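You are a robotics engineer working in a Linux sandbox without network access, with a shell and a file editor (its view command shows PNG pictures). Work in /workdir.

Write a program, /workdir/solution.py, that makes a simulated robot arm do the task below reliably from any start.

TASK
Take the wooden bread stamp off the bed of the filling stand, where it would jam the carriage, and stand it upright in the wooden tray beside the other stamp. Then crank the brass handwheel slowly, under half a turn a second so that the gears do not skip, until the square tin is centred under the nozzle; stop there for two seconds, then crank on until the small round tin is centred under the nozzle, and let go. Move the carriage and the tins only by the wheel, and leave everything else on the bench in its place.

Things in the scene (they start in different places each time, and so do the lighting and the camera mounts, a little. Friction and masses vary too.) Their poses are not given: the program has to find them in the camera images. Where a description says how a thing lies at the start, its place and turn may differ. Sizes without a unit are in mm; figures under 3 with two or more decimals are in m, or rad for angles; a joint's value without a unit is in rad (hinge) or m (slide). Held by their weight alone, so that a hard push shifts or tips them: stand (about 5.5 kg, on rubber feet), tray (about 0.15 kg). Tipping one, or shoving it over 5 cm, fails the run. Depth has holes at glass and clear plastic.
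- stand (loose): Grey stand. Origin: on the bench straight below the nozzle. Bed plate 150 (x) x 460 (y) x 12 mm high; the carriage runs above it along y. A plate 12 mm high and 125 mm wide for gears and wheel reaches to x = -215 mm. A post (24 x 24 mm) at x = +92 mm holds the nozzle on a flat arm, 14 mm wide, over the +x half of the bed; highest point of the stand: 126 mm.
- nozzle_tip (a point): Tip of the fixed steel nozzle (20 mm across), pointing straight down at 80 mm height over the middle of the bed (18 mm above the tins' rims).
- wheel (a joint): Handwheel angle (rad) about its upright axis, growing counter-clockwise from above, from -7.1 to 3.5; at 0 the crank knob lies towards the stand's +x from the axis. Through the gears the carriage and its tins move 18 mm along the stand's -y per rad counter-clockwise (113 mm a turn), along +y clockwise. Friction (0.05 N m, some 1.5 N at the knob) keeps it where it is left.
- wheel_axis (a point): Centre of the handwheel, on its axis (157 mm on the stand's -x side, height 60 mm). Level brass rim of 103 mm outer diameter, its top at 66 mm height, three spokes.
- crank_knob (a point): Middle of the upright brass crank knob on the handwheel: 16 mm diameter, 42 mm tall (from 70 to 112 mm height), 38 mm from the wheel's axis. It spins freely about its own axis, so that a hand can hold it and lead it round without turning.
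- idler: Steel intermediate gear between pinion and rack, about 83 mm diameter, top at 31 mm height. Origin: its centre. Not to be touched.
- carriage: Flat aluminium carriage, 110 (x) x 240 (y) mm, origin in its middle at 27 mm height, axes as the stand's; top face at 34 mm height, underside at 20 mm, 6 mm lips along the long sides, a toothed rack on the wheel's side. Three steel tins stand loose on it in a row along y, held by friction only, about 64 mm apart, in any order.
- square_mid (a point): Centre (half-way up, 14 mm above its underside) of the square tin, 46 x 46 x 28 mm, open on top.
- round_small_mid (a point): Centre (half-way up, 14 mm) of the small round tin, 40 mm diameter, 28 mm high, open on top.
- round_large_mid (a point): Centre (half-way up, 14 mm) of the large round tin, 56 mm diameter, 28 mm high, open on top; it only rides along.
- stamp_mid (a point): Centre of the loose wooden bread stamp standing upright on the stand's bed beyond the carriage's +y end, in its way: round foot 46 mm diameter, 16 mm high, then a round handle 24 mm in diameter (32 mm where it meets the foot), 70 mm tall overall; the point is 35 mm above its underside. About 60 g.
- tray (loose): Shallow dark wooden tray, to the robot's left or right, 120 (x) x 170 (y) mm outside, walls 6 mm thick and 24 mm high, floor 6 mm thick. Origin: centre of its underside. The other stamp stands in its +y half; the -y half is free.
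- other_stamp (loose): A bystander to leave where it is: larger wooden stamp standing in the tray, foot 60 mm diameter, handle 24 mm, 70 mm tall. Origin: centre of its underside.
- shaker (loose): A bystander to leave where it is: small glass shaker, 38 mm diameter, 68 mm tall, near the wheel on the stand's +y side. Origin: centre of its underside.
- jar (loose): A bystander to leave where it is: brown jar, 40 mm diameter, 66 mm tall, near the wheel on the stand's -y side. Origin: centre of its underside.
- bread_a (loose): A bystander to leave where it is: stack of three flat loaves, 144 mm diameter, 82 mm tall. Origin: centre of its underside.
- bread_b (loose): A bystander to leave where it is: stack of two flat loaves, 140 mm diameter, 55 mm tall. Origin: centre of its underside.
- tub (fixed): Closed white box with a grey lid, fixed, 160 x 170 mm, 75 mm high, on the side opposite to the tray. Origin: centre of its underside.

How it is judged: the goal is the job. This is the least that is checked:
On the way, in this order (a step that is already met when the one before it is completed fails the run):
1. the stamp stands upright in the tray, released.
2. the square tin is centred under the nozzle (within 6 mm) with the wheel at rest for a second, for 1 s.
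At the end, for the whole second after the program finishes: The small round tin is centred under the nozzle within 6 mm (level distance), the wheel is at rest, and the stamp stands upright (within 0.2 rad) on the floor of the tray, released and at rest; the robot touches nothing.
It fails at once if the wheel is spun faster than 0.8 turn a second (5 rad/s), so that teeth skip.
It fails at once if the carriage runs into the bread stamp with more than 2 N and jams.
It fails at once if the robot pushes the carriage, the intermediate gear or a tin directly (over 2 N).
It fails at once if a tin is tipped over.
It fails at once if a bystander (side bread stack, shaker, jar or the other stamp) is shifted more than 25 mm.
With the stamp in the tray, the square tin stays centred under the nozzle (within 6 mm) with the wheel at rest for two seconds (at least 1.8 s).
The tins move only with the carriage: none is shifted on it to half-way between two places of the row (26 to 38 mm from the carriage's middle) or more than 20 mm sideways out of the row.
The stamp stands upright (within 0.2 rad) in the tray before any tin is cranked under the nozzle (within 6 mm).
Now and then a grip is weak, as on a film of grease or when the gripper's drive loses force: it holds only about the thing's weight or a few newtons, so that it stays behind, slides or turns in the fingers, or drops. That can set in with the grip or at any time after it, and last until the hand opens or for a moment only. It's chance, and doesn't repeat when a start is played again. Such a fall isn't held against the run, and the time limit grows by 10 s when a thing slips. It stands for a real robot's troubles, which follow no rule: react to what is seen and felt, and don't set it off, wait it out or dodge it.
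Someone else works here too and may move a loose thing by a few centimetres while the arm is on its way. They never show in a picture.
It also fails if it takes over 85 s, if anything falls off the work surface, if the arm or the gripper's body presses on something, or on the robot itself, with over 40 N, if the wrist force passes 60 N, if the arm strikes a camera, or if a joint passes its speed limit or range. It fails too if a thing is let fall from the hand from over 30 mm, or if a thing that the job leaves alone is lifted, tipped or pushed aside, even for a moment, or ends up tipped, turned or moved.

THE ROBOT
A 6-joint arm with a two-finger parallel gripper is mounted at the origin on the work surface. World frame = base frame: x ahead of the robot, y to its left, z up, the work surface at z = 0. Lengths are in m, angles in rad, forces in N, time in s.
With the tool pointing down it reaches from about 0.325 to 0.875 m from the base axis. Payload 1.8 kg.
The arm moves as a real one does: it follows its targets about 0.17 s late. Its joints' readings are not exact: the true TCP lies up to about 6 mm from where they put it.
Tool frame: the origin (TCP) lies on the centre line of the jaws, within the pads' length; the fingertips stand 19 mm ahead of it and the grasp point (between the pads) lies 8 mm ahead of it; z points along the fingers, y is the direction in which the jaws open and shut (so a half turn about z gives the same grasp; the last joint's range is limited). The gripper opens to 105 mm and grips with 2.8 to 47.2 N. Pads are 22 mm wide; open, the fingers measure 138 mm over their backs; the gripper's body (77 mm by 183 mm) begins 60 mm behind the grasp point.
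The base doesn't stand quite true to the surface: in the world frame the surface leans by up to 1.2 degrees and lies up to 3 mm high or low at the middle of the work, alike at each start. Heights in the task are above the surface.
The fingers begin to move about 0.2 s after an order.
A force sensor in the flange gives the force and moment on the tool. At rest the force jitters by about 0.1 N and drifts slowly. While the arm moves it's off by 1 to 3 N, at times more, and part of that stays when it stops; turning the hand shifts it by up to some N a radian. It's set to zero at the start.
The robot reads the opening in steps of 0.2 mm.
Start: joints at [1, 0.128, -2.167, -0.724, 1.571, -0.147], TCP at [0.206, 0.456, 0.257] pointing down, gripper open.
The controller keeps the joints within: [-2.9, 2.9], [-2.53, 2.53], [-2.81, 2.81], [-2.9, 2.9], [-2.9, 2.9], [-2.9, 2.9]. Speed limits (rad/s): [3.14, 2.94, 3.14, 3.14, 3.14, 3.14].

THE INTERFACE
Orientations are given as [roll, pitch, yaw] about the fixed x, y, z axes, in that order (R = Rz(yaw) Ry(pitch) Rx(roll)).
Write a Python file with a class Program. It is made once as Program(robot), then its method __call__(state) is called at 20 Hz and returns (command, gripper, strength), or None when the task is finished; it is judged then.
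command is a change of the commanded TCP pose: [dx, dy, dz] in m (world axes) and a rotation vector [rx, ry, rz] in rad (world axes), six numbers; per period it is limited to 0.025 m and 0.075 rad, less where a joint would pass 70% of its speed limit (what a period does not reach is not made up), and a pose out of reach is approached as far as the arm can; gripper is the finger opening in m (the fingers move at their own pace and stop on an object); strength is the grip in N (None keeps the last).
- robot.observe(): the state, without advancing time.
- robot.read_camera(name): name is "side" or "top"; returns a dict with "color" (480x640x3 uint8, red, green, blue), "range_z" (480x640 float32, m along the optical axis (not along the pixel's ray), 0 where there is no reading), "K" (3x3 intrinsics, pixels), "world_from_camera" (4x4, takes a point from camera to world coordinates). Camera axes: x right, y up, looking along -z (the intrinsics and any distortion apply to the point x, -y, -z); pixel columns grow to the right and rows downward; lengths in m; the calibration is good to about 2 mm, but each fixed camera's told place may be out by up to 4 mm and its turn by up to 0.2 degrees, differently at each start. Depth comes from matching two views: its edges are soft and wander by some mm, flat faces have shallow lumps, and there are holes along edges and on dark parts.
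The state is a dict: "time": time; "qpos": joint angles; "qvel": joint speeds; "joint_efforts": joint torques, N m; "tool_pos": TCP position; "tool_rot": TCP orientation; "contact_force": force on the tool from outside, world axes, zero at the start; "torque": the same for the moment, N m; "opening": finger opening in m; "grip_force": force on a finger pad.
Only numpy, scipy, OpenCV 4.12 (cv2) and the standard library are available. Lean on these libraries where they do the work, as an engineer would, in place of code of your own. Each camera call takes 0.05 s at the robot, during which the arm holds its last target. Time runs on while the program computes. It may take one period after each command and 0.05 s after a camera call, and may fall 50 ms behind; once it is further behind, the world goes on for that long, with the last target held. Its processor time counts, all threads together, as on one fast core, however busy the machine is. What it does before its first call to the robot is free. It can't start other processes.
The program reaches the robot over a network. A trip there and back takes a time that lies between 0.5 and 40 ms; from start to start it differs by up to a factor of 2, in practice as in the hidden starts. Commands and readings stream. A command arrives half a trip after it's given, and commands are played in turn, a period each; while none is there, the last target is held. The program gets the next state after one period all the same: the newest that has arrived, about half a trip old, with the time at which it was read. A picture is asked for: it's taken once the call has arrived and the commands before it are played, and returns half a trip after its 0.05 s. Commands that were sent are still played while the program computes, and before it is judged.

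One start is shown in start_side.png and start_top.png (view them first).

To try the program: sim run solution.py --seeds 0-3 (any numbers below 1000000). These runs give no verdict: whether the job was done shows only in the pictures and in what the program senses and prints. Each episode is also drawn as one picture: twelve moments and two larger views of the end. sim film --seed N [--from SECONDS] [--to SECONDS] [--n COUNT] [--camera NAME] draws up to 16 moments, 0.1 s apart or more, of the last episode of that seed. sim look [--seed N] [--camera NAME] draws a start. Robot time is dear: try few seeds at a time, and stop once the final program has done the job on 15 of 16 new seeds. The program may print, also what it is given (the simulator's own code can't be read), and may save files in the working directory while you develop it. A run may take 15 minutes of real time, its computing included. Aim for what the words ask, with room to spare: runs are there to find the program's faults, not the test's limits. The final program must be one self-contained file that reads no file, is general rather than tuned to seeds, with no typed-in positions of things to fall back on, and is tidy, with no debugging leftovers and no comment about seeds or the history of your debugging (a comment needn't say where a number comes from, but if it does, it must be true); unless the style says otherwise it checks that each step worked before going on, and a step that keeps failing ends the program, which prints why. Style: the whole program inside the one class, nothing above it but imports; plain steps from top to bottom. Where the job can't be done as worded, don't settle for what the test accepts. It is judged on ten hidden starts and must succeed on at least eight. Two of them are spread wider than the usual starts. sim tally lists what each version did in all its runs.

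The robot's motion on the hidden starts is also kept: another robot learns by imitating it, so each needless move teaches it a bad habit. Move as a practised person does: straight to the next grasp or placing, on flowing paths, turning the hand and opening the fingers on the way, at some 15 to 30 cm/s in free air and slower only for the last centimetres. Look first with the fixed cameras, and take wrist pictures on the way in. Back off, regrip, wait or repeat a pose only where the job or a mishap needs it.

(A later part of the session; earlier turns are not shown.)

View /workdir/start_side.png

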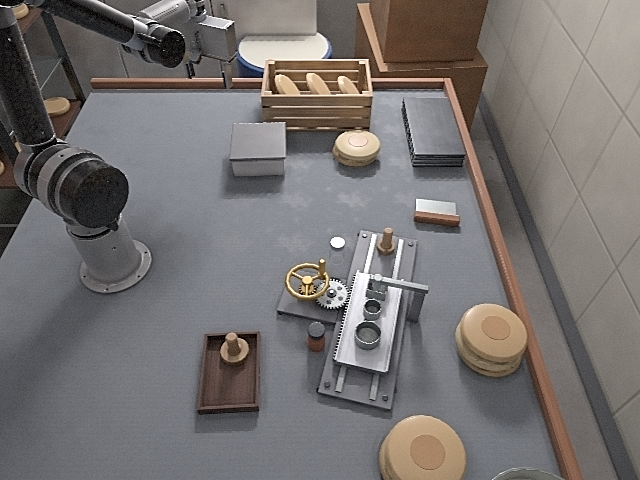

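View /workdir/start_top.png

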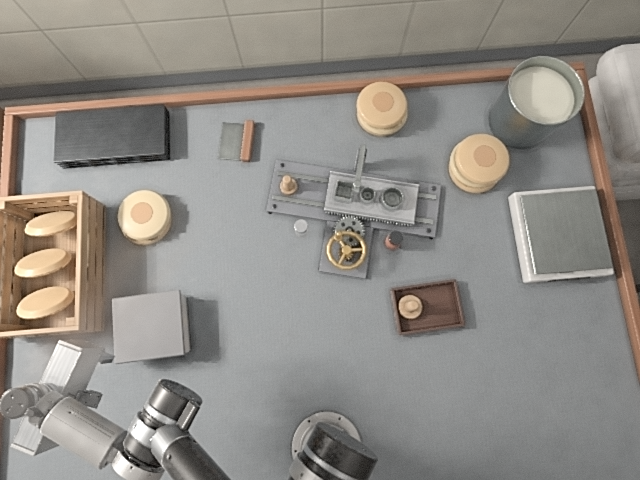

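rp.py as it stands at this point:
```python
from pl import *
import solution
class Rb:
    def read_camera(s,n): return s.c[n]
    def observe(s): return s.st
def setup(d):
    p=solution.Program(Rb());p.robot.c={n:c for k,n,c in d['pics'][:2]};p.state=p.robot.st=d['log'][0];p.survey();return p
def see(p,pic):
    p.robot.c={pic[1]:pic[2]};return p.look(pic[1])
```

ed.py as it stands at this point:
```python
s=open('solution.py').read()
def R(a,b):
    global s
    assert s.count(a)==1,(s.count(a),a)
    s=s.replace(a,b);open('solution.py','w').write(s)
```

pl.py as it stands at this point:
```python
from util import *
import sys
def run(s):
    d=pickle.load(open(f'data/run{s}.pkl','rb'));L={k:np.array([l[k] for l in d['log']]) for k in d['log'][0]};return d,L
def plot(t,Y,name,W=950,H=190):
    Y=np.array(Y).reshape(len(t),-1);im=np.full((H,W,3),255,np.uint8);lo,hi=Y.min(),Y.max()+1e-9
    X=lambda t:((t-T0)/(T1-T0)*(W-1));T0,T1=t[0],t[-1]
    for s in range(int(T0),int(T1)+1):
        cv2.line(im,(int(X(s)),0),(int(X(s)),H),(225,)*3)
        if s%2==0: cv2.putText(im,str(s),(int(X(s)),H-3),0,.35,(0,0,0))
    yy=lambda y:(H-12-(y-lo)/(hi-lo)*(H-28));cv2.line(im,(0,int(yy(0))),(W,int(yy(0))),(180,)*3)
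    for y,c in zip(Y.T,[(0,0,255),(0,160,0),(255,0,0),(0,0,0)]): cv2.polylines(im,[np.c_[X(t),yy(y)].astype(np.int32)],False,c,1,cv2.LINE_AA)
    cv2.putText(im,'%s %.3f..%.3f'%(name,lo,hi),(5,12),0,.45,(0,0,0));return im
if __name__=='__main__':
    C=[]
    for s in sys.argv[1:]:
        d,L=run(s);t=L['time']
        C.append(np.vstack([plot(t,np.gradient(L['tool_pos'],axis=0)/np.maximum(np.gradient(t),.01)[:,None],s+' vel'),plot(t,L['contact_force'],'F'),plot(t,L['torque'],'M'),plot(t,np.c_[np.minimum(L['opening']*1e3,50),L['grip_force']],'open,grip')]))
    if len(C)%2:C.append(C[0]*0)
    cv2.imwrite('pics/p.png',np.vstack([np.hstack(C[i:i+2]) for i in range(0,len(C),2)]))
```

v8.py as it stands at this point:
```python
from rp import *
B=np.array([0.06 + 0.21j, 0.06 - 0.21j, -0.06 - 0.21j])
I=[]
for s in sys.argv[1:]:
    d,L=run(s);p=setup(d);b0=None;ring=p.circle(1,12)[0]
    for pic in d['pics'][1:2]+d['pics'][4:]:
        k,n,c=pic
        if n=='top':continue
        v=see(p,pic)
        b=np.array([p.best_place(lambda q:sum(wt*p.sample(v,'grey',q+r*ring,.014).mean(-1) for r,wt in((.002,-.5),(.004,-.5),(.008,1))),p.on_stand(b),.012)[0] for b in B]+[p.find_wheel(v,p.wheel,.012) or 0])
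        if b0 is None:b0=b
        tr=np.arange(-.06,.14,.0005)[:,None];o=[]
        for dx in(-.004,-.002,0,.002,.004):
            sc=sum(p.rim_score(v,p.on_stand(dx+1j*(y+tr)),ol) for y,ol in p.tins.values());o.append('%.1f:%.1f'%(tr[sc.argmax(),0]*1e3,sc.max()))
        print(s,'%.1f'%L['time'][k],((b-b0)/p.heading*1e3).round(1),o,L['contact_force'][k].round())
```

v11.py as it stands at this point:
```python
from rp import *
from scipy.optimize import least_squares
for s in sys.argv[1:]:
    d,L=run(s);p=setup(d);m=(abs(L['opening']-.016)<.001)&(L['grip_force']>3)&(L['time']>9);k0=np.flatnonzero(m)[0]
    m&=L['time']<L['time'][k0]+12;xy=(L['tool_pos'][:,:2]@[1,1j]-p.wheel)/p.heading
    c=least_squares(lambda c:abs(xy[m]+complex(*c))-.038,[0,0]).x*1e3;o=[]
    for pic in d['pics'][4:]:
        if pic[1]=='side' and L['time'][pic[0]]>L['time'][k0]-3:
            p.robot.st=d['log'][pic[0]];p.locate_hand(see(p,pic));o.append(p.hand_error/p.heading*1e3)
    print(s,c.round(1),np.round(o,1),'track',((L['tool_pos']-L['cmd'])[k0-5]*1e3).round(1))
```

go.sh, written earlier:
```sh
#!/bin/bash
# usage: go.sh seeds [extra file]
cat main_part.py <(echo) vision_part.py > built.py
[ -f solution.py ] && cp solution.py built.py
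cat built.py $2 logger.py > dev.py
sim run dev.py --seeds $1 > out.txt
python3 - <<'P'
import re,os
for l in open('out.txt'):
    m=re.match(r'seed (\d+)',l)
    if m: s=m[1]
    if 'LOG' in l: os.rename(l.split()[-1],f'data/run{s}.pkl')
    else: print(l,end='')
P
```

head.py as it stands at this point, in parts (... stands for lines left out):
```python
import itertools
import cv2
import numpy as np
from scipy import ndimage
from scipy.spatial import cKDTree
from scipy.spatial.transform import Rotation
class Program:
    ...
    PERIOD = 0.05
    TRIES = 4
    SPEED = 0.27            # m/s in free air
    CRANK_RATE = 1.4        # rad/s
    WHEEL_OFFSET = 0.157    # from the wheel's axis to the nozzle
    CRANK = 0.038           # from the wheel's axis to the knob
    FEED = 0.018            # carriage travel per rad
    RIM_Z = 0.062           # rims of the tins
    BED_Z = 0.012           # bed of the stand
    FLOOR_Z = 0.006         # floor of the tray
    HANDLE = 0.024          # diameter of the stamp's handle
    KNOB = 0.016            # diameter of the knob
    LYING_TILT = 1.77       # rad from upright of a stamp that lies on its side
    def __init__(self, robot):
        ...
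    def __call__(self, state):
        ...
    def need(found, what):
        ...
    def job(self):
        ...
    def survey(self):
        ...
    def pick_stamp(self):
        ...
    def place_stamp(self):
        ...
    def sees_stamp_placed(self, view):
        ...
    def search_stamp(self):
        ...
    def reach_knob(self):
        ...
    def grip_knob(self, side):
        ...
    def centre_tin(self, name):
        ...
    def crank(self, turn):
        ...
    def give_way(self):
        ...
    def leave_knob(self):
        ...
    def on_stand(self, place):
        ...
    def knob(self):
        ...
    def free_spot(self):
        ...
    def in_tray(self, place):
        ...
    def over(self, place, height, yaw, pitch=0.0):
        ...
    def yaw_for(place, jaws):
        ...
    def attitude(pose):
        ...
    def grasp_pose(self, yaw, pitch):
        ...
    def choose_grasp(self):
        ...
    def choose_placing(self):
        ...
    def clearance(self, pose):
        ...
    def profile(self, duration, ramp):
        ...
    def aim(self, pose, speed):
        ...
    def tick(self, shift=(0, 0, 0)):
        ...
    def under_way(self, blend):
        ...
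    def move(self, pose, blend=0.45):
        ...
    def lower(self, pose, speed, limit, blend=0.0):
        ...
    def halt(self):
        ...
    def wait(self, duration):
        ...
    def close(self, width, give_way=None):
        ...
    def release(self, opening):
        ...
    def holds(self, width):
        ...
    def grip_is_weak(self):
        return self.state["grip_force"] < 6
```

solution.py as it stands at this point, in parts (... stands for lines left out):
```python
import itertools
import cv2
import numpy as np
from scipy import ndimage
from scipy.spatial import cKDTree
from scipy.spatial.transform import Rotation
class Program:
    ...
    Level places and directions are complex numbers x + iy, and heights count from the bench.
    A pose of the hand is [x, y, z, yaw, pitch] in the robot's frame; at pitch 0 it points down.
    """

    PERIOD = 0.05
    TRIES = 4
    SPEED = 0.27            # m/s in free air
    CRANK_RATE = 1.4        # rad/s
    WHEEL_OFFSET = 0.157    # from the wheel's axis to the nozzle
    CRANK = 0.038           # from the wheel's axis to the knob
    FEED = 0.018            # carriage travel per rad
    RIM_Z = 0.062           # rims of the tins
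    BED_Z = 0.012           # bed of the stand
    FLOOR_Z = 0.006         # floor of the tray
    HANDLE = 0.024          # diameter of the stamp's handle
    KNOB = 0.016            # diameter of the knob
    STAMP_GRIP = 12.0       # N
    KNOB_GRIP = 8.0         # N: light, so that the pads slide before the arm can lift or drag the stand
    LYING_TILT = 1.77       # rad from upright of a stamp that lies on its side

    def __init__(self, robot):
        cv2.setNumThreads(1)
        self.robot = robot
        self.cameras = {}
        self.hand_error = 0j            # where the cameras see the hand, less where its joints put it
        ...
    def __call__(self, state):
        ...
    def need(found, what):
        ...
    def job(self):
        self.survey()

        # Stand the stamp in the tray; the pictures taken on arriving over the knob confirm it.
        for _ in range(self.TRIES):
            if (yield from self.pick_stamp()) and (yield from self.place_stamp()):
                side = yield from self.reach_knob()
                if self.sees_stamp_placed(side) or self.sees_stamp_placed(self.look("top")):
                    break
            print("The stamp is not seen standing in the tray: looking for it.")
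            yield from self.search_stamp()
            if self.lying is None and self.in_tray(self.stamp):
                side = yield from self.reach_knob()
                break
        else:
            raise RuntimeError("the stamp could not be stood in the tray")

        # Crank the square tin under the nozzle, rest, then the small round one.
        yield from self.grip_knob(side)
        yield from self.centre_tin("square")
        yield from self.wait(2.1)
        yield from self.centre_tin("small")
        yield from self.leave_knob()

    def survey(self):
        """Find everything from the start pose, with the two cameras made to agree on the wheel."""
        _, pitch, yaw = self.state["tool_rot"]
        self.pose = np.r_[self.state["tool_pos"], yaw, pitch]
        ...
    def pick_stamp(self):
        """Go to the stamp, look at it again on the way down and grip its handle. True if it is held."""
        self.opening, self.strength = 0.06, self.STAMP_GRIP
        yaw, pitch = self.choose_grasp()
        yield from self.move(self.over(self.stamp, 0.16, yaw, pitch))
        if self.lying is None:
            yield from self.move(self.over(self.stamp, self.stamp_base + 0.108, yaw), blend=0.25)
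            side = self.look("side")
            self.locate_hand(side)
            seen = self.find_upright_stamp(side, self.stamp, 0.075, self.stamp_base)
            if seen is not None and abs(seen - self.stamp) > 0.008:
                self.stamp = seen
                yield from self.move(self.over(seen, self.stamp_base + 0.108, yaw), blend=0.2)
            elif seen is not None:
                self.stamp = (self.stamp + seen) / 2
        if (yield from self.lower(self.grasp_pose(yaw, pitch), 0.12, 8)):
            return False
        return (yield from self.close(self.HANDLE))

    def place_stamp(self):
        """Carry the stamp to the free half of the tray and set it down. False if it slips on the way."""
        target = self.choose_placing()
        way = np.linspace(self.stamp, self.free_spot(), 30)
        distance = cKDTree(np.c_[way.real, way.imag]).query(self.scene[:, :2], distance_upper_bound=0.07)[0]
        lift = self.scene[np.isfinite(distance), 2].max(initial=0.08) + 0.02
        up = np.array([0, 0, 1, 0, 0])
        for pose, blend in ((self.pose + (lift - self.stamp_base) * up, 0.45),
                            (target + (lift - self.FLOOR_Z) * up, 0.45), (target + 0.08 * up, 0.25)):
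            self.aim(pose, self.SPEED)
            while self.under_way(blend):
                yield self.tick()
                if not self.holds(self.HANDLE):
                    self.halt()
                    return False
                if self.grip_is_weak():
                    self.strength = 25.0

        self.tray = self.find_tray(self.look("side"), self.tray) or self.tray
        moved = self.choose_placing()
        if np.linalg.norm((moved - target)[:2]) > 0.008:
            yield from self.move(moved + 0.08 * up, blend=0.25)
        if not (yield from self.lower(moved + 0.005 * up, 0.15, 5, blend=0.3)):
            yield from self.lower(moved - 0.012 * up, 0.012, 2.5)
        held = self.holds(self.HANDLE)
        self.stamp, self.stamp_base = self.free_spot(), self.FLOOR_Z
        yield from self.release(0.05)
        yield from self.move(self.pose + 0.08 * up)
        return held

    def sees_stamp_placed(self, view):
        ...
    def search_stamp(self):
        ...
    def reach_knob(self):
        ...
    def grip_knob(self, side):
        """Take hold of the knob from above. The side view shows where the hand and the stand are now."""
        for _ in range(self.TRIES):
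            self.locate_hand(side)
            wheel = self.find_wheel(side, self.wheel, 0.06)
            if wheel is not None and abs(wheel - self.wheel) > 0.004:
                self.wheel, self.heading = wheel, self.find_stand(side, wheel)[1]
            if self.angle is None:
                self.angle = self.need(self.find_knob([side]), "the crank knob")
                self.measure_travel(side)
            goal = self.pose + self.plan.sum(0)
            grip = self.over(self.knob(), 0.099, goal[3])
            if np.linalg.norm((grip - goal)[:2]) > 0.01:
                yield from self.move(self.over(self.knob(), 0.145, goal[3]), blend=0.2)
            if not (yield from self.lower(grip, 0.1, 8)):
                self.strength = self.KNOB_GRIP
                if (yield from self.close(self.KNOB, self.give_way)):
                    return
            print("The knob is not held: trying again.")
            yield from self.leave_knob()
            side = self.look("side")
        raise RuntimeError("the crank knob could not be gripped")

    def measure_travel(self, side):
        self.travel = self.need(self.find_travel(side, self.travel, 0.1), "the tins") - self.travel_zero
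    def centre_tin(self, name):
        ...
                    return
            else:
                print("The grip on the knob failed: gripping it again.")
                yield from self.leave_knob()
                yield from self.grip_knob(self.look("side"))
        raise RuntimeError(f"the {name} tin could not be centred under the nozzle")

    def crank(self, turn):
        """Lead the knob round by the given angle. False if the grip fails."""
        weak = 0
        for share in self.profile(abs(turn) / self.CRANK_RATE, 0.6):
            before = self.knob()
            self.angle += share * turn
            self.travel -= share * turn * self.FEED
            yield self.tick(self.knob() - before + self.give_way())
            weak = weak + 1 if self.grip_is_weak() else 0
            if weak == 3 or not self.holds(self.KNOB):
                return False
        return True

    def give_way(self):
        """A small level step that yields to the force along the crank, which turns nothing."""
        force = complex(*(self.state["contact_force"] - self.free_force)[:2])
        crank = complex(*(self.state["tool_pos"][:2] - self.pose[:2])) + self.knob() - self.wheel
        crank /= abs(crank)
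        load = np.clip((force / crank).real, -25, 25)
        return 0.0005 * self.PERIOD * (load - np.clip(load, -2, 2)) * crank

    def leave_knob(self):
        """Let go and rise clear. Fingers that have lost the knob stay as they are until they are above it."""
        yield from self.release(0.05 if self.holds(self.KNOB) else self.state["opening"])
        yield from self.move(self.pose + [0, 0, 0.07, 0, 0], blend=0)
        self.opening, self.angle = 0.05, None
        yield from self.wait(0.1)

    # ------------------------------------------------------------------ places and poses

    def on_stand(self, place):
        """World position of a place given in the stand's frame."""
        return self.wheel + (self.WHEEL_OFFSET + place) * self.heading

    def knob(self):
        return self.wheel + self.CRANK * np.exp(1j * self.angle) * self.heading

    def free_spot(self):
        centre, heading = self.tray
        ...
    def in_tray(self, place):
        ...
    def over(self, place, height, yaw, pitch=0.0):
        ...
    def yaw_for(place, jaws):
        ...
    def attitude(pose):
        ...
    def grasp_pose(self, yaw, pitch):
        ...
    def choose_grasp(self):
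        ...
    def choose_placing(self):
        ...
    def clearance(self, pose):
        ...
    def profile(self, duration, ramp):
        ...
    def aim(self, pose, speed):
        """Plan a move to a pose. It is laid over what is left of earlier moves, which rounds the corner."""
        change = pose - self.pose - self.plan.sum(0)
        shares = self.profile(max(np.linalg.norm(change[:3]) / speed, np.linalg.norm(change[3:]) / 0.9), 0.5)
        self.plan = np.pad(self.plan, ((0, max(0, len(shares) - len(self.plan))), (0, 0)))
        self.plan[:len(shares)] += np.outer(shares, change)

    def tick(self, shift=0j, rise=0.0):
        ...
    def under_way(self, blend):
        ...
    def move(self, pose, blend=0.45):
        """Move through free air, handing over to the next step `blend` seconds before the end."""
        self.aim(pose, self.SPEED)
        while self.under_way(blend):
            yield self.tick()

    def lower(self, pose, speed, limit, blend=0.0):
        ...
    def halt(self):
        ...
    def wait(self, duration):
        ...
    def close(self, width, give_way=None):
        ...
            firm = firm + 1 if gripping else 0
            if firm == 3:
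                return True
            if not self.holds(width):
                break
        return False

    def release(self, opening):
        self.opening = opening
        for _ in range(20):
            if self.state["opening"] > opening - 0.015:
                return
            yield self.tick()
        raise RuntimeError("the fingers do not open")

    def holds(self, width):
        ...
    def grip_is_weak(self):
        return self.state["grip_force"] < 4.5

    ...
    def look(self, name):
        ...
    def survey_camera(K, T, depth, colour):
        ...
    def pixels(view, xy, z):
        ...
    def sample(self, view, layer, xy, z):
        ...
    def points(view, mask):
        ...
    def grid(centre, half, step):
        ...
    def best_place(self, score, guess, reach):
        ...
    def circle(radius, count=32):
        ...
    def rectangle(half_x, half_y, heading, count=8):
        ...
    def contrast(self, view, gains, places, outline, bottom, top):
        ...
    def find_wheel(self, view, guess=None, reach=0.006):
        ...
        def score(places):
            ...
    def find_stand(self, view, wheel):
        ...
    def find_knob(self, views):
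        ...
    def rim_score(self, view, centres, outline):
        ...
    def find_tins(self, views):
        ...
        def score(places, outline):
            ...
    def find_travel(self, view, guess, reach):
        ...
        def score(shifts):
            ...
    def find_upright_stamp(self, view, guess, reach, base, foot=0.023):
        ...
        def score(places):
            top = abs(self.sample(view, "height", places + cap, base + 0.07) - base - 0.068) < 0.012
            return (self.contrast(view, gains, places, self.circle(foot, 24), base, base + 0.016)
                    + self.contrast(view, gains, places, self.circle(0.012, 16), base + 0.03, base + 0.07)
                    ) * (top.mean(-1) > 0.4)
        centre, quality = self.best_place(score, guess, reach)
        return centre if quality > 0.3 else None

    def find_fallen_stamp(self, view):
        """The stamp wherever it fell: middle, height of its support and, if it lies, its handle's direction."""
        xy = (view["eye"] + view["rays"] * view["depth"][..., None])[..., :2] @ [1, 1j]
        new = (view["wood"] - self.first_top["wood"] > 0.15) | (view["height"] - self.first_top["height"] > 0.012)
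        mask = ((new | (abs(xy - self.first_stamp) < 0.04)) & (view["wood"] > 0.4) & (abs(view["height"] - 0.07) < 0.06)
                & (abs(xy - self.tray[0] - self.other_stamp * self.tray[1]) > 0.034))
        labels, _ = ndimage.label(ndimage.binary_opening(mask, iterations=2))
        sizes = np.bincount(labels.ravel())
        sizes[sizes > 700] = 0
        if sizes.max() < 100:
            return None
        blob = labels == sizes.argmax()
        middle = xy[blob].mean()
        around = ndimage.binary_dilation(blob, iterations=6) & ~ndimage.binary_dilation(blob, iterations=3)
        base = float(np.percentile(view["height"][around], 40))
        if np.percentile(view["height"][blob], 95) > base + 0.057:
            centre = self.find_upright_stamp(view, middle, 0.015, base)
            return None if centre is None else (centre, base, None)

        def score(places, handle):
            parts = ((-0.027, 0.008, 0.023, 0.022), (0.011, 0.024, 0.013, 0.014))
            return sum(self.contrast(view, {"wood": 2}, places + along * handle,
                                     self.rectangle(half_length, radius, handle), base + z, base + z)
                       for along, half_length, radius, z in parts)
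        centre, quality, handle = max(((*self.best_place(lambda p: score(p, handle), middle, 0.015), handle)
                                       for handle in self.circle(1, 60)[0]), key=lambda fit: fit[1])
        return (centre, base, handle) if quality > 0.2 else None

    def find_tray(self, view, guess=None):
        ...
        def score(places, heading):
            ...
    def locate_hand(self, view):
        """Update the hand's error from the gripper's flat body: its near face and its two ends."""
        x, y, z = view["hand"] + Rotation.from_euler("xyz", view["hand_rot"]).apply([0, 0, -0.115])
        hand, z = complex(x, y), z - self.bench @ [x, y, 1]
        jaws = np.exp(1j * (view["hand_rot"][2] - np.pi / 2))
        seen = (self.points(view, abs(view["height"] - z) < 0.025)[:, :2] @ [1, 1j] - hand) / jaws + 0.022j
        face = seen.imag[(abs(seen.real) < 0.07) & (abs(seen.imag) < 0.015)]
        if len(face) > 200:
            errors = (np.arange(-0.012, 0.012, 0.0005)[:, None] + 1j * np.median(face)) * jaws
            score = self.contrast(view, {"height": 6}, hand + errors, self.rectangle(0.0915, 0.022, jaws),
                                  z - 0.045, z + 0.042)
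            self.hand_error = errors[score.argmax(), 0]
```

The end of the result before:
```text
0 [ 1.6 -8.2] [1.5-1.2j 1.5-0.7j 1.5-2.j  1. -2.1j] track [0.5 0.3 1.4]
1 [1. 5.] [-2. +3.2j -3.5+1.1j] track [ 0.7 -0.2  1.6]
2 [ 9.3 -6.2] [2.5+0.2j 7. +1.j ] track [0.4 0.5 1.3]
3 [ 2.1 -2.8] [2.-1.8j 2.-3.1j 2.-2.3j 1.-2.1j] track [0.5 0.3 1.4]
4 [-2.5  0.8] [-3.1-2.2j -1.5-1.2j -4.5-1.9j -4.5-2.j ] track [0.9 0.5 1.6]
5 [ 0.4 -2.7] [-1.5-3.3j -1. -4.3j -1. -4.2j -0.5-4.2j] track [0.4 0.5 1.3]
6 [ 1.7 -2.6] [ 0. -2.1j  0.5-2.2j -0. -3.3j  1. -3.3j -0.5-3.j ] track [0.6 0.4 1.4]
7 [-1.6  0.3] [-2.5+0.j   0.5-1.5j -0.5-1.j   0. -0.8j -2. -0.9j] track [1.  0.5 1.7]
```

```bash
cd /workdir; cat > v12.py <<'E'
from rp import *
for s in '61':
    d,L=run(s);k=np.flatnonzero(L['grip_force']>5)[0]
    print(L['grip_force'][k:k+14].round(1),L['strength'][k:k+14],((L['cmd'][k:k+14,2]-L['cmd'][k,2])*1e3).round(),((L['tool_pos'][k:k+14,2]-L['tool_pos'][k,2])*1e3).round(),sep='\n')
for s in '01234567':
    d,L=run(s);p=setup(d);o=[]
    for pic in d['pics'][1:3]:
        v=see(p,pic);c=p.find_upright_stamp(v,p.stamp,.075,.012);u=c-complex(*v['eye'][:2]);u/=abs(u)
        q=(p.points(v,abs(v['height']-.012-.048)<.012)[:,:2]@[1,1j]-c)/u;q=q.real[(abs(q.imag)<.006)&(abs(q.real+.01)<.02)]
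        o+=[c-p.stamp,c+(np.median(q)+.011)*u-p.stamp]
    print(s,np.round(np.array(o)*1e3,1),len(q))
E
python3 v12.py
```

```text
[12.  12.  12.  12.   6.7  2.7  2.4  2.4  2.4  2.4  2.4  2.4  0.   0. ]
[12. 12. 12. 12. 12. 25. 25. 25. 25. 25. 25. 25. 25. 25.]
[ 0.  0.  0.  1.  3.  7. 14. 22. 32. 44. 56. 66. 75. 80.]
[ 0. -0. -0. -0. -0. -0. -0. -0.  0.  2.  7. 15. 26. 37.]
[12.1 12.  12.  12.   6.1  5.1  5.   4.9  4.9  4.9  4.9  4.9  4.9  0. ]
[12. 12. 12. 12. 12. 12. 12. 12. 12. 12. 12. 12. 12. 12.]
[ 0.  0.  0.  1.  3.  8. 14. 23. 34. 47. 60. 73. 86. 95.]
[ 0. -0. -0.  0. -0. -0. -0. -0.  0.  2.  7. 15. 25. 36.]
0 [-2. +2.j  -1.9+2.5j -2. +1.5j -1.8+2.8j] 34
1 [-3.-0.5j -3.-0.4j -3.-2.j  -3.+0.4j] 33
2 [-2.5-2.j  -2.3-0.4j -2.5-1.5j -2.5-1.7j] 31
3 [ 0.5-3.j   0.5-3.j   0. -2.j  -0. -2.4j] 31
4 [-3.-3.5j -3.-3.2j -3.-3.5j -3.-2.8j] 25
5 [-5. -7.5j -4.5-3.8j -3.5-9.j  -2.6-2.1j] 24
6 [-1. -4.j  -1.4-6.3j -1. -3.j  -1.4-5.3j] 36
7 [-3.  -1.j  -3.  -1.j   0. -10.j   0.2 -3.6j] 32
```

```bash
cd /workdir; python3 - <<'E'
import ed
from ed import R
def between(a,b): s=ed.s;i=s.index(a);return s[i:s.index(b,i)]
R('''    KNOB_GRIP = 8.0         # N: light, so that the pads slide before the arm can lift or drag the stand
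''','''    KNOB_TOUCH = 8.0        # N while the hand centres itself on the knob
    KNOB_GRIP = 15.0        # N while cranking
    KNOB_PRESS = 9.0        # N downwards while cranking, so that the stand is never lifted
''')
R('CRANK_RATE = 1.4','CRANK_RATE = 1.25')
R('''                self.strength = self.KNOB_GRIP
                if (yield from self.close(self.KNOB, self.give_way)):
''','''                self.strength = self.KNOB_TOUCH
                if (yield from self.close(self.KNOB, 0.001, self.give_way)):
                    self.strength = self.KNOB_GRIP
''')
R('self.close(self.HANDLE)','self.close(self.HANDLE, 0.006)')
R('''            yield self.tick(self.knob() - before + self.give_way())
''','''            press = self.state["contact_force"][2] - self.free_force[2]
            rise = 0.0004 * self.PERIOD * np.clip(press - self.KNOB_PRESS, -25, 25)
            lowest = self.over(self.wheel, 0.09, 0)[2]
            yield self.tick(self.knob() - before + self.give_way(), max(rise, lowest - self.pose[2]))
''')
R('grip = self.over(self.knob(), 0.099,','grip = self.over(self.knob(), 0.101,')
R(between('    def close','    def release'),'''    def close(self, width, tolerance, give_way=None):
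        """Shut the fingers. True if they come to rest firmly on something of that width."""
        self.opening, steady = 0.0, 0
        self.free_force = self.state["contact_force"]
        for _ in range(40):
            if self.state["opening"] > width + 0.025:
                self.free_force = (self.free_force + self.state["contact_force"]) / 2
            yield self.tick(give_way() if give_way else 0j)
            if not self.holds(width):
                break
            steady = steady + 1 if self.state["opening"] < width + tolerance else 0
            if steady == 3:
                return not self.grip_is_weak()
        return False

''')
R('["grip_force"] < 4.5','["grip_force"] < 6')
R('self.hand_error = errors[score.argmax(), 0]','self.hand_error = errors[score.argmax(), 0] + 0.002 * jaws    # the fit reads about 2 mm short')
R(between('            if seen is not None and abs(seen','        if (yield from self.lower(self.grasp'),'''            if seen is None:
                return False
            seen = self.range_handle(side, seen)
            if abs(seen - self.stamp) > 0.009:
                self.stamp = seen
                yield from self.move(self.over(seen, self.stamp_base + 0.108, yaw), blend=0.2)
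            else:
                self.stamp = (self.stamp + seen) / 2
''')
R('''        return (yield from self.close(self.HANDLE, 0.006))
''','''        for _ in range(self.TRIES):
            if (yield from self.close(self.HANDLE, 0.006)) and (yield from self.lift_off()):
                return True
            if not self.holds(self.HANDLE):
                break
            print("The grip on the stamp is weak: gripping it again.")
            yield from self.release(0.05)
        return False

    def lift_off(self):
        """Start the lift that clears all on the way to the tray. Called off if the grip fades at once."""
        way = np.linspace(self.stamp, self.free_spot(), 30)
        distance = cKDTree(np.c_[way.real, way.imag]).query(self.scene[:, :2], distance_upper_bound=0.07)[0]
        self.carry_z = self.scene[np.isfinite(distance), 2].max(initial=0.08) + 0.02
        grasp = self.pose
        self.aim(grasp + (self.carry_z - self.stamp_base) * self.UP, self.SPEED)
        while self.pose[2] < grasp[2] + 0.005:
            yield self.tick()
            if self.grip_is_weak():
                self.plan = self.plan[:0]
                yield self.tick(rise=grasp[2] - self.pose[2])
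                return False
        return True
''')
R(between('        target = self.choose_placing()','            self.aim(pose, self.SPEED)'),'''        target = self.choose_placing()
        for pose, blend in ((self.goal(), 0.45), (target + (self.carry_z - self.FLOOR_Z) * self.UP, 0.45),
                            (target + 0.08 * self.UP, 0.25)):
''')
R('''                if self.grip_is_weak():
                    self.strength = 25.0
''','')
ed.s=ed.s.replace('* up,','* self.UP,').replace('* up)','* self.UP)')
R('self.pose + [0, 0, 0.07, 0, 0]','self.pose + 0.07 * self.UP')
R('    TRIES = 4\n','    TRIES = 4\n    UP = np.array([0, 0, 1, 0, 0])\n')
R('goal = self.pose + self.plan.sum(0)','goal = self.goal()')
R('change = pose - self.pose - self.plan.sum(0)','change = pose - self.goal()')
R('    def aim(','''    def goal(self):
        return self.pose + self.plan.sum(0)

    def aim(''')
R('    def find_fallen','''    def range_handle(self, view, stamp):
        """Correct an upright stamp's place along a slanting line of sight by the depth of its handle."""
        sight = stamp - complex(*view["eye"][:2])
        sight /= abs(sight)
        seen = self.points(view, abs(view["height"] - self.stamp_base - 0.048) < 0.012)[:, :2] @ [1, 1j]
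        seen = (seen - stamp) / sight + 0.011
        front = seen.real[(abs(seen.real) < 0.02) & (abs(seen.imag) < 0.006)]
        return stamp + np.median(front) * sight if len(front) > 10 else stamp

    def find_fallen''')
E
./go.sh 7-10 && python3 pl.py 7 8 9 10; python3 v8.py 7 8 9 10 | cut -c1-70; python3 v11.py 7 8 9 10
```

View /workdir/pics/p.png

```text
seed 7: ran (23.86 s, 0.17 s of it while the program computed)
  peaks (forces smoothed over 0.04 s; joint_speed as a share of its limit): {'wrist_N': 25.96, 'joint_speed': 0.34}
  printed:
    [0.0 wheel (435.5 96.5)] [0.0 wheel (432.5 97.5)] [0.0 knob -0.4516] [0.0 tins {'square': '-0.0995', 'small': '-0.0340', 'large': '0.0335'}] [0.0 travel 0.0021] [0.0 tray (295.0 326.5) (962.1 272.8)] [0.0 upright_stamp (271.0 362.0)] [0.0 upright_stamp (538.1 304.3)] [2.0 locate_hand (-0.4 -0.5)] [2.0 upright_stamp (535.1 298.8)] [5.1 tray (296.0 325.5) (962.1 272.8)] [8.5 upright_stamp None] [8.5 upright_stamp (305.8 293.4)] [8.5 locate_hand (-1.1 0.1)] [8.5 wheel (434.5 97.2)] [15.4 travel 0.1007] [21.3 travel 0.0375] 
seed 8: ran (22.7 s, 0.22 s of it while the program computed)
  peaks (forces smoothed over 0.04 s; joint_speed as a share of its limit): {'wrist_N': 31.14, 'joint_speed': 0.34}
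  printed:
    [0.0 wheel (438.0 -50.5)] [0.0 wheel (436.0 -50.0)] [0.0 knob 0.7334] [0.0 tins {'square': '-0.0335', 'small': '0.0355', 'large': '-0.0960'}] [0.0 travel 0.0005] [0.0 tray (438.5 363.5) (996.3 -86.2)] [0.0 upright_stamp (430.5 403.5)] [0.0 upright_stamp (508.8 154.7)] [2.3 locate_hand (1.9 -2.6)] [2.3 upright_stamp (510.3 154.7)] [5.2 tray (438.0 358.5) (996.3 -86.2)] [9.1 upright_stamp None] [9.1 upright_stamp (435.9 329.1)] [9.1 locate_hand (2.5 -2.7)] [9.1 wheel (437.0 -50.2)] [13.0 travel 0.0319] [19.0 travel -0.0304] [20.1 travel -0.0353] 
seed 9: ran (24.4 s, 0.23 s of it while the program computed)
  peaks (forces smoothed over 0.04 s; joint_speed as a share of its limit): {'wrist_N': 26.54, 'joint_speed': 0.25}
  printed:
    [0.0 wheel (447.0 38.5)] [0.0 wheel (438.5 41.0)] [0.0 knob 0.4284] [0.0 tins {'square': '-0.0325', 'small': '-0.0915', 'large': '0.0370'}] [0.0 travel 0.0034] [0.0 tray (436.0 -338.5) (972.2 234.2)] [0.0 upright_stamp (434.0 -297.5)] [0.0 upright_stamp (592.6 181.6)] [2.5 locate_hand (1.7 -1.9)] [2.5 upright_stamp (589.6 179.6)] [7.2 tray (437.0 -338.5) (974.5 224.4)] [11.3 upright_stamp (446.1 -373.6)] [11.3 locate_hand (1.7 -2.6)] [11.3 wheel (442.3 40.0)] [15.1 travel 0.0321] [16.2 travel 0.0372] [21.8 travel 0.0972] 
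seed 10: ran (23.18 s, 0.23 s of it while the program computed)
  peaks (forces smoothed over 0.04 s; joint_speed as a share of its limit): {'wrist_N': 33.51, 'joint_speed': 0.24}
  printed:
    [0.0 wheel (469.0 50.5)] [0.0 wheel (465.5 55.0)] [0.0 knob 0.0234] [0.0 tins {'square': '0.0360', 'small': '-0.0290', 'large': '-0.1015'}] [0.0 travel 0.0021] [0.0 tray (420.5 373.0) (994.4 -106.1)] [0.0 upright_stamp (417.5 419.5)] [0.0 upright_stamp (636.7 223.1)] [2.5 locate_hand (1.5 -2.2)] [2.5 upright_stamp (634.7 222.6)] [5.7 tray (418.5 373.5) (989.3 -145.8)] [9.5 upright_stamp None] [9.5 upright_stamp (415.8 343.4)] [9.5 locate_hand (2.5 -0.9)] [9.5 wheel (467.8 52.5)] [13.6 travel -0.0330] [19.4 travel 0.0273] [20.6 travel 0.0305] 
seed 7 drawn, picture: /workdir/pics/film_30_7.png
seed 8 drawn, picture: /workdir/pics/film_30_8.png
seed 9 drawn, picture: /workdir/pics/film_30_9.png
seed 10 drawn, picture: /workdir/pics/film_30_10.png
4 run
7 0.0 [0.+0.j 0.+0.j 0.+0.j 0.+0.j] ['-8.0:0.7', '-8.5:1.0', '-0.5:2.0
7 8.5 [0. +0.j  0.5-0.2j 0. +0.j  0.6+0.3j] ['-8.5:0.7', '-9.0:1.0', '
7 15.4 [-13. +0.5j   0. +0.j   -0.5+0.2j   1.3+0.6j] ['-48.5:0.5', '90
7 21.3 [0. +0.j  0.5-0.2j 0. +0.j  3.1+1.6j] ['108.5:0.8', '27.5:0.9',
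8 0.0 [0.+0.j 0.+0.j 0.+0.j 0.+0.j] ['-2.0:1.0', '-2.0:2.3', '-2.0:3.0
8 9.1 [-1.4+0.5j  0.6+0.3j -0.4-2.5j -0.2-0.5j] ['-2.0:1.2', '-2.0:2.2
8 13.0 [-0.9+0.4j  0. +0.j  -1.1-0.1j -0.8+0.8j] ['21.0:1.0', '30.5:1.
8 19.0 [-0.9+0.4j  0.6+0.3j -0.5+0.2j  0. +0.j ] ['-40.0:1.1', '-33.0:
8 20.1 [ 0. +0.j   0.6+0.3j -0.5+0.2j -0.2-0.5j] ['-38.5:1.4', '-38.5:
9 0.0 [0.+0.j 0.+0.j 0.+0.j 0.+0.j] ['-9.5:0.8', '-9.5:1.2', '-3.0:1.9
9 11.3 [1.+0.1j 0.+0.j  0.+0.j  0.+0.j ] ['-7.5:0.8', '-7.0:1.5', '-3.
9 15.1 [ 0. +0.j   0. +0.j  -0.5-0.1j  0.4+0.6j] ['21.5:0.9', '28.0:1.
9 16.2 [ 0. +0.j  -0.5-0.1j  0. +0.j  -1.1-2.7j] ['26.0:0.9', '32.0:1.
9 21.8 [ 0. +0.j   0. +0.j  -0.5-0.1j  0.8+1.6j] ['37.5:0.8', '90.0:1.
10 0.0 [0.+0.j 0.+0.j 0.+0.j 0.+0.j] ['-9.0:0.7', '-1.0:1.4', '-1.0:2.
10 9.5 [-0.5-0.j   0.5-1.5j -0.5-0.j   0.5+0.j ] ['-8.5:0.6', '-1.0:1.
10 13.6 [-1.5-0.j  -1.5-0.j  -0.5-0.j   1. +3.5j] ['-35.0:0.9', '-34.5
10 19.4 [-1.5-0.j  -0. +0.5j -0.5-0.j  -0.5+2.5j] ['25.0:0.8', '25.5:1
10 20.6 [-1.5-0.j  -0. +0.5j -0.5-0.j   0.5+2.5j] ['28.0:0.8', '29.0:1
7 [-0.8  2.1] [-1. +0.5j  1. -1.3j  0.5-1.1j] track [1.1 0.5 1.8]
8 [ 0.1 -2.9] [ 1.4-3.4j  0.5-4.3j  0.5-4.6j -0. -4.j ] track [0.4 0.5 1.4]
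9 [ 1.7 -2.6] [2. -1.1j 2.5-2.2j 2.5-1.9j 2.5-2.6j] track [0.9 0.1 1.6]
10 [ 0.5 -1. ] [3. -3.j  2. -1.4j 4.5-2.5j 2. -1.2j] track [0.9 0.4 1.7]
```

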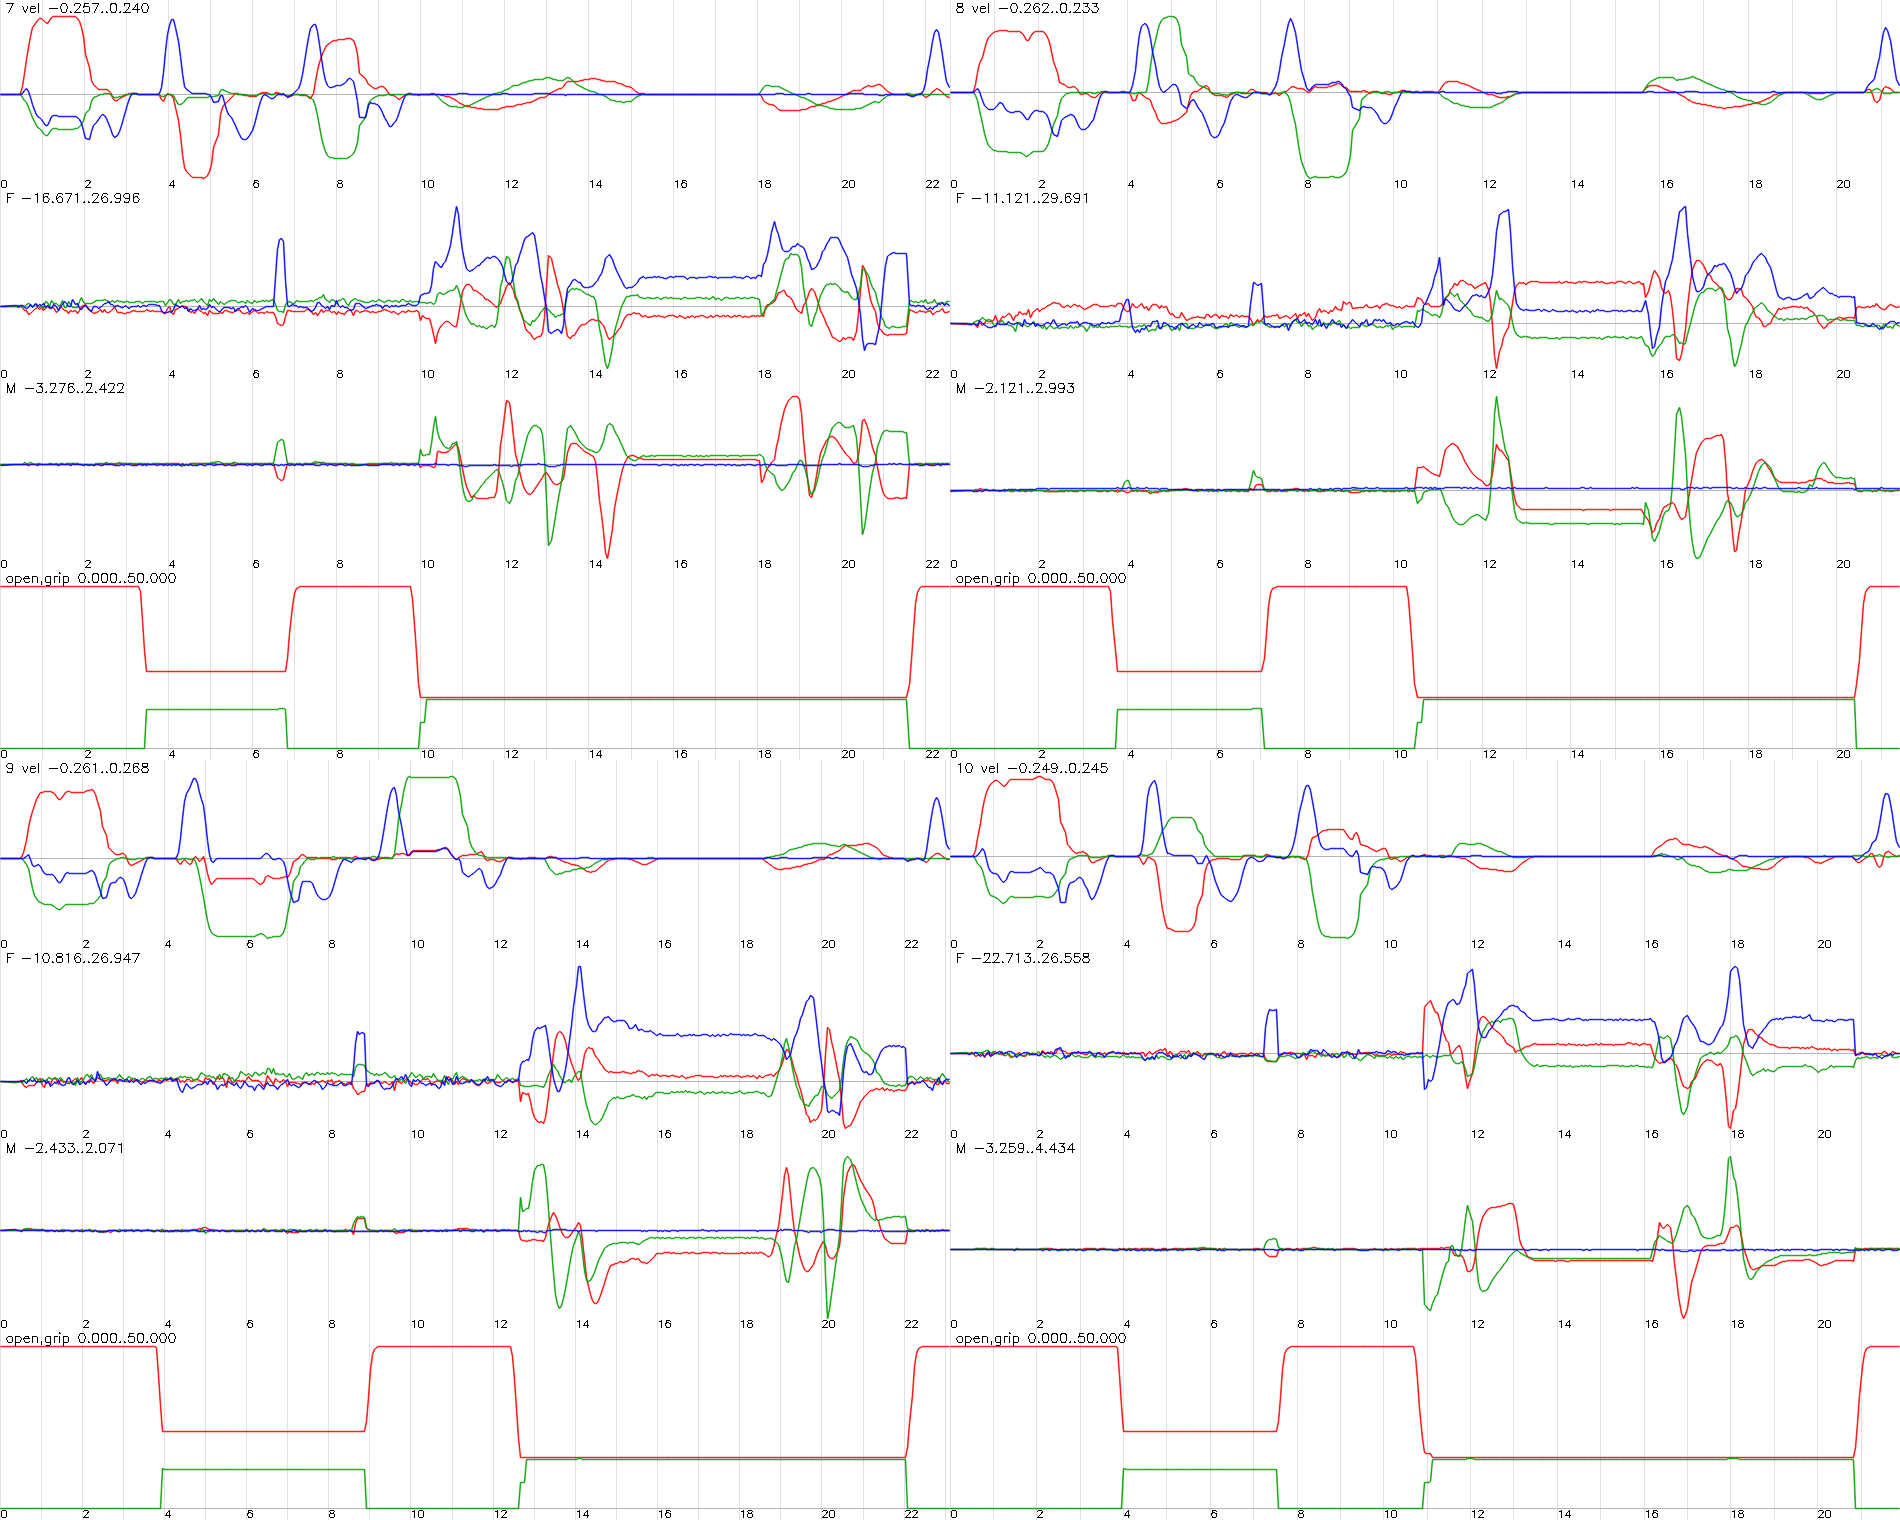

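```bash
cd /workdir; cat >> ed.py <<'E'
def between(a,b): i=s.index(a);return s[i:s.index(b,i)]
E
python3 - <<'E'
from ed import R,between
R(between('    def crank(','    def leave_knob'),'''    def crank(self, turn):
        """Lead the knob round until the hand has really gone through the angle. False if the grip fails."""
        sense, left = np.sign(turn), abs(turn)
        steps, weak = [0.0], 0
        lowest = self.over(self.wheel, 0.09, 0)[2]
        while (to_send := left - sum(steps[-self.LAG:])) > 0.005:
            if sum(steps) > abs(turn) + 0.6:
                raise RuntimeError("the wheel does not follow the hand")
            rate = min(self.CRANK_RATE, steps[-1] / self.PERIOD + 0.15, np.sqrt(4 * to_send))
            steps.append(rate * self.PERIOD)
            knob, crank = self.knob(), self.crank_direction()
            self.angle += sense * steps[-1]
            self.travel -= sense * steps[-1] * self.FEED
            press = self.state["contact_force"][2] - self.free_force[2]
            rise = 0.0004 * self.PERIOD * np.clip(press - self.KNOB_PRESS, -25, 25)
            yield self.tick(self.knob() - knob + self.give_way(), max(rise, lowest - self.pose[2]))
            left -= sense * np.angle(self.crank_direction() / crank)
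            weak = weak + 1 if self.grip_is_weak() else 0
            if weak == 3 or not self.holds(self.KNOB):
                return False
        return True

    def crank_direction(self):
        """Direction from the wheel's axis to where the hand is now."""
        crank = complex(*self.state["tool_pos"][:2]) + self.hand_error - self.wheel
        return crank / abs(crank)

    def give_way(self):
        """A small level step that yields to the force along the crank, which turns nothing."""
        force, crank = complex(*(self.state["contact_force"] - self.free_force)[:2]), self.crank_direction()
        load = np.clip((force / crank).real, -25, 25)
        return 0.0005 * self.PERIOD * (load - np.clip(load, -2, 2)) * crank

''')
R('    TRIES = 4\n','    LAG = 4                 # periods by which the arm follows its commands\n    TRIES = 4\n')
R('+ 0.002 * jaws    # the fit reads about 2 mm short','+ 0.0015 * jaws    # the fit reads a little short')
E
cat > drop.py <<'E'


_P0 = Program
class Program(_P0):
    dropped = False
    def place_stamp(s):
        g = _P0.place_stamp(s)
        frac = 0.35 + (abs(s.stamp) * 1e4 % 1) * 0.5
        while True:
            try: c = next(g)
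            except StopIteration as e: return e.value
            if not s.dropped and abs(complex(*s.pose[:2]) - s.stamp) > frac * abs(s.free_spot() - s.stamp):
                s.dropped = 4
            if s.dropped > 1:
                s.dropped -= 1; c = (c[0], 0.03, c[2])
            yield c
    def clearance(s, p):
        return _P0.clearance(s, p)
    def choose_grasp(s):
        r = _P0.choose_grasp(s); print('GRASP', np.round(r, 2), end=' '); return r
    def choose_placing(s):
        r = _P0.choose_placing(s); print('PLACE', np.round(r, 3), round(s.clearance(r), 3), end=' '); return r
E
./go.sh 8-11 drop.py
```

```text
seed 8: ran (29.47 s, 0.33 s of it while the program computed)
  peaks (forces smoothed over 0.04 s; joint_speed as a share of its limit): {'wrist_N': 45.13, 'joint_speed': 0.34}
  printed:
    [0.0 wheel (438.0 -50.5)] [0.0 wheel (436.0 -50.0)] [0.0 knob 0.7334] [0.0 tins {'square': '-0.0335', 'small': '0.0355', 'large': '-0.0960'}] [0.0 travel 0.0005] [0.0 tray (438.5 363.5) (996.3 -86.2)] [0.0 upright_stamp (430.5 403.5)] [0.0 upright_stamp (508.8 154.7)] GRASP [1.93 0.  ] [2.3 locate_hand (2.5 -2.6)] [2.3 upright_stamp (511.3 153.7)] The grip on the stamp is weak: gripping it again.
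    PLACE [0.433 0.33  0.059 1.484 0.   ] 0.025 [6.1 tray (437.0 371.5) (996.3 -86.2)] PLACE [0.431 0.338 0.059 1.484 0.   ] 0.025 The stamp is not seen standing in the tray: looking for it.
    [8.7 upright_stamp None] [11.1 tray (441.0 363.0) (998.9 -46.3)] [11.1 fallen_stamp (404.7 375.5) 0.0065 (-207.9 978.1)] [11.5 tray (441.0 363.0) (998.9 -46.3)] [11.5 fallen_stamp (404.2 376.4) 0.0073 (-207.9 978.1)] GRASP [1.78 0.6 ] The stamp is not seen standing in the tray: looking for it.
    [15.0 upright_stamp (436.7 409.4)] [16.9 locate_hand (2.1 -2.6)] [16.9 wheel (437.0 -50.2)] [20.7 travel 0.0363] [26.9 travel -0.0361] 
seed 9: ran (33.31 s, 0.17 s of it while the program computed)
  peaks (forces smoothed over 0.04 s; joint_speed as a share of its limit): {'wrist_N': 27.31, 'joint_speed': 0.34}
  printed:
    [0.0 wheel (447.0 38.5)] [0.0 wheel (438.5 41.0)] [0.0 knob 0.4284] [0.0 tins {'square': '-0.0325', 'small': '-0.0915', 'large': '0.0370'}] [0.0 travel 0.0034] [0.0 tray (436.0 -338.5) (972.2 234.2)] [0.0 upright_stamp (434.0 -297.5)] [0.0 upright_stamp (592.6 181.6)] GRASP [1.42 0.  ] [2.4 locate_hand (0.1 -2.6)] [2.4 upright_stamp (589.1 179.6)] The grip on the stamp is weak: gripping it again.
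    PLACE [ 0.444 -0.371  0.057  1.772  0.   ] 0.025 The stamp is not seen standing in the tray: looking for it.
    [8.3 upright_stamp None] [10.7 tray (436.5 -338.0) (972.2 234.2)] [10.7 upright_stamp (478.7 -319.3)] [10.7 fallen_stamp (478.7 -319.3) 0.0044 None] [11.0 tray (436.5 -338.5) (972.2 234.2)] [11.0 upright_stamp (478.7 -316.6)] [11.0 fallen_stamp (478.7 -316.6) 0.0041 None] [11.3 tray (436.5 -338.5) (974.5 224.4)] [11.3 upright_stamp (477.7 -320.8)] [11.3 fallen_stamp (477.7 -320.8) 0.0037 None] [11.6 tray (436.5 -338.0) (974.5 224.4)] [11.6 upright_stamp (477.7 -317.8)] [11.6 fallen_stamp (477.7 -317.8) 0.0037 None] [11.9 tray (436.5 -338.0) (972.2 234.2)] [11.9 upright_stamp (476.9 -318.5)] [11.9 fallen_stamp (476.9 -318.5) 0.0043 None] GRASP [1.42 0.  ] [13.7 locate_hand (0.9 -0.7)] [13.7 upright_stamp (473.9 -306.5)] PLACE [ 0.444 -0.372  0.057  1.773  0.   ] 0.025 [16.4 tray (437.0 -339.5) (967.3 253.6)] PLACE [ 0.445 -0.374  0.057  1.773  0.   ] 0.025 [21.6 upright_stamp (448.1 -370.8)] [21.6 locate_hand (1.5 -3.4)] [21.6 wheel (442.3 40.0)] [25.3 travel 0.0353] [30.7 travel 0.0935] 
seed 10: ran (38.52 s, 0.38 s of it while the program computed)
  peaks (forces smoothed over 0.04 s; joint_speed as a share of its limit): {'wrist_N': 33.58, 'joint_speed': 0.61}
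  printed:
    [0.0 wheel (469.0 50.5)] [0.0 wheel (465.5 55.0)] [0.0 knob 0.0234] [0.0 tins {'square': '0.0360', 'small': '-0.0290', 'large': '-0.1015'}] [0.0 travel 0.0021] [0.0 tray (420.5 373.0) (994.4 -106.1)] [0.0 upright_stamp (417.5 419.5)] [0.0 upright_stamp (636.7 223.1)] GRASP [1.56 0.  ] [2.5 locate_hand (1.5 -2.1)] [2.5 upright_stamp (634.7 223.1)] PLACE [0.415 0.339 0.064 1.464 0.   ] 0.025 [5.7 tray (419.0 370.5) (993.2 -116.1)] PLACE [0.413 0.337 0.064 1.454 0.   ] 0.025 The stamp is not seen standing in the tray: looking for it.
    [9.6 upright_stamp None] [12.0 tray (416.0 371.5) (992.0 -126.0)] [12.0 fallen_stamp (360.8 307.8) 0.0037 (-809.0 -587.8)] [12.4 tray (416.0 371.5) (992.0 -126.0)] [12.4 fallen_stamp (360.9 308.4) 0.0026 (-809.0 -587.8)] GRASP [ 0.63 -0.5 ] PLACE [ 0.414  0.332  0.067 -0.9    1.15 ] 0.025 [19.3 tray (415.5 371.5) (987.8 -155.7)] PLACE [ 0.413  0.332  0.067 -0.9    1.15 ] 0.025 [25.9 upright_stamp None] [25.9 upright_stamp (408.9 344.9)] [25.9 locate_hand (0.9 -1.8)] [25.9 wheel (467.8 52.5)] [29.9 travel -0.0356] [35.9 travel 0.0313] 
seed 11: ran (42.9 s, 1.02 s of it while the program computed)
  peaks (forces smoothed over 0.04 s; joint_speed as a share of its limit): {'wrist_N': 46.87, 'joint_speed': 0.66}
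  printed:
    [0.0 wheel (435.5 43.5)] [0.0 wheel (438.5 47.0)] [0.0 knob -0.7266] [0.0 tins {'square': '-0.0325', 'small': '-0.1135', 'large': '0.0270'}] [0.0 travel 0.0015] [0.0 tray (347.0 341.0) (997.6 69.9)] [0.0 upright_stamp (339.0 379.5)] [0.0 upright_stamp (559.7 231.4)] GRASP [1.72 0.  ] [2.2 locate_hand (-3.7 -2.8)] [2.2 upright_stamp (558.2 227.9)] PLACE [0.353 0.308 0.062 1.641 0.   ] 0.025 [5.3 tray (342.0 337.5) (999.2 40.0)] PLACE [0.347 0.304 0.062 1.611 0.   ] 0.025 The stamp is not seen standing in the tray: looking for it.
    [9.3 upright_stamp None] [11.5 tray (328.5 338.5) (998.2 -60.0)] [11.5 fallen_stamp (266.1 311.3) 0.0030 (-994.5 104.5)] [11.9 tray (327.5 339.0) (998.8 -50.0)] [11.9 fallen_stamp (266.3 311.3) 0.0030 (-994.5 104.5)] GRASP [-0.1 -0.8] The stamp is not seen standing in the tray: looking for it.
    [15.8 upright_stamp None] [18.4 tray (328.0 339.5) (998.8 -50.0)] [18.4 fallen_stamp (267.1 307.0) 0.0041 (-1000.0 0.0)] [18.9 tray (329.5 338.0) (997.6 -69.9)] [18.9 fallen_stamp (267.4 306.6) 0.0038 (-1000.0 0.0)] GRASP [-0.  -0.7] The grip on the stamp is weak: gripping it again.
    The grip on the stamp is weak: gripping it again.
    The grip on the stamp is weak: gripping it again.
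    The grip on the stamp is weak: gripping it again.
    The stamp is not seen standing in the tray: looking for it.
    [31.2 upright_stamp None] [33.7 tray (329.5 339.5) (997.6 -69.9)] [33.7 fallen_stamp (272.2 295.1) 0.0046 (-994.5 104.5)] [34.1 tray (328.0 339.0) (996.8 -79.9)] [34.1 fallen_stamp (272.8 295.2) 0.0047 (-994.5 104.5)] GRASP [-0.1 -0.7] The stamp is not seen standing in the tray: looking for it.
    [38.0 upright_stamp None] [40.6 tray (330.0 343.0) (995.0 -99.8)] [40.6 fallen_stamp (269.7 298.6) 0.0044 (-994.5 104.5)] [41.0 tray (328.5 344.0) (994.0 -109.8)] [41.0 fallen_stamp (270.3 302.4) 0.0049 (-1000.0 0.0)] [41.4 tray (327.5 342.0) (995.0 -99.8)] [41.4 fallen_stamp (270.2 302.5) 0.0041 (-1000.0 0.0)] Stopped: the stamp could not be stood in the tray.
    
seed 8 drawn, picture: /workdir/pics/film_34_8.png
seed 9 drawn, picture: /workdir/pics/film_34_9.png
seed 10 drawn, picture: /workdir/pics/film_34_10.png
seed 11 drawn, picture: /workdir/pics/film_34_11.png
4 run
```

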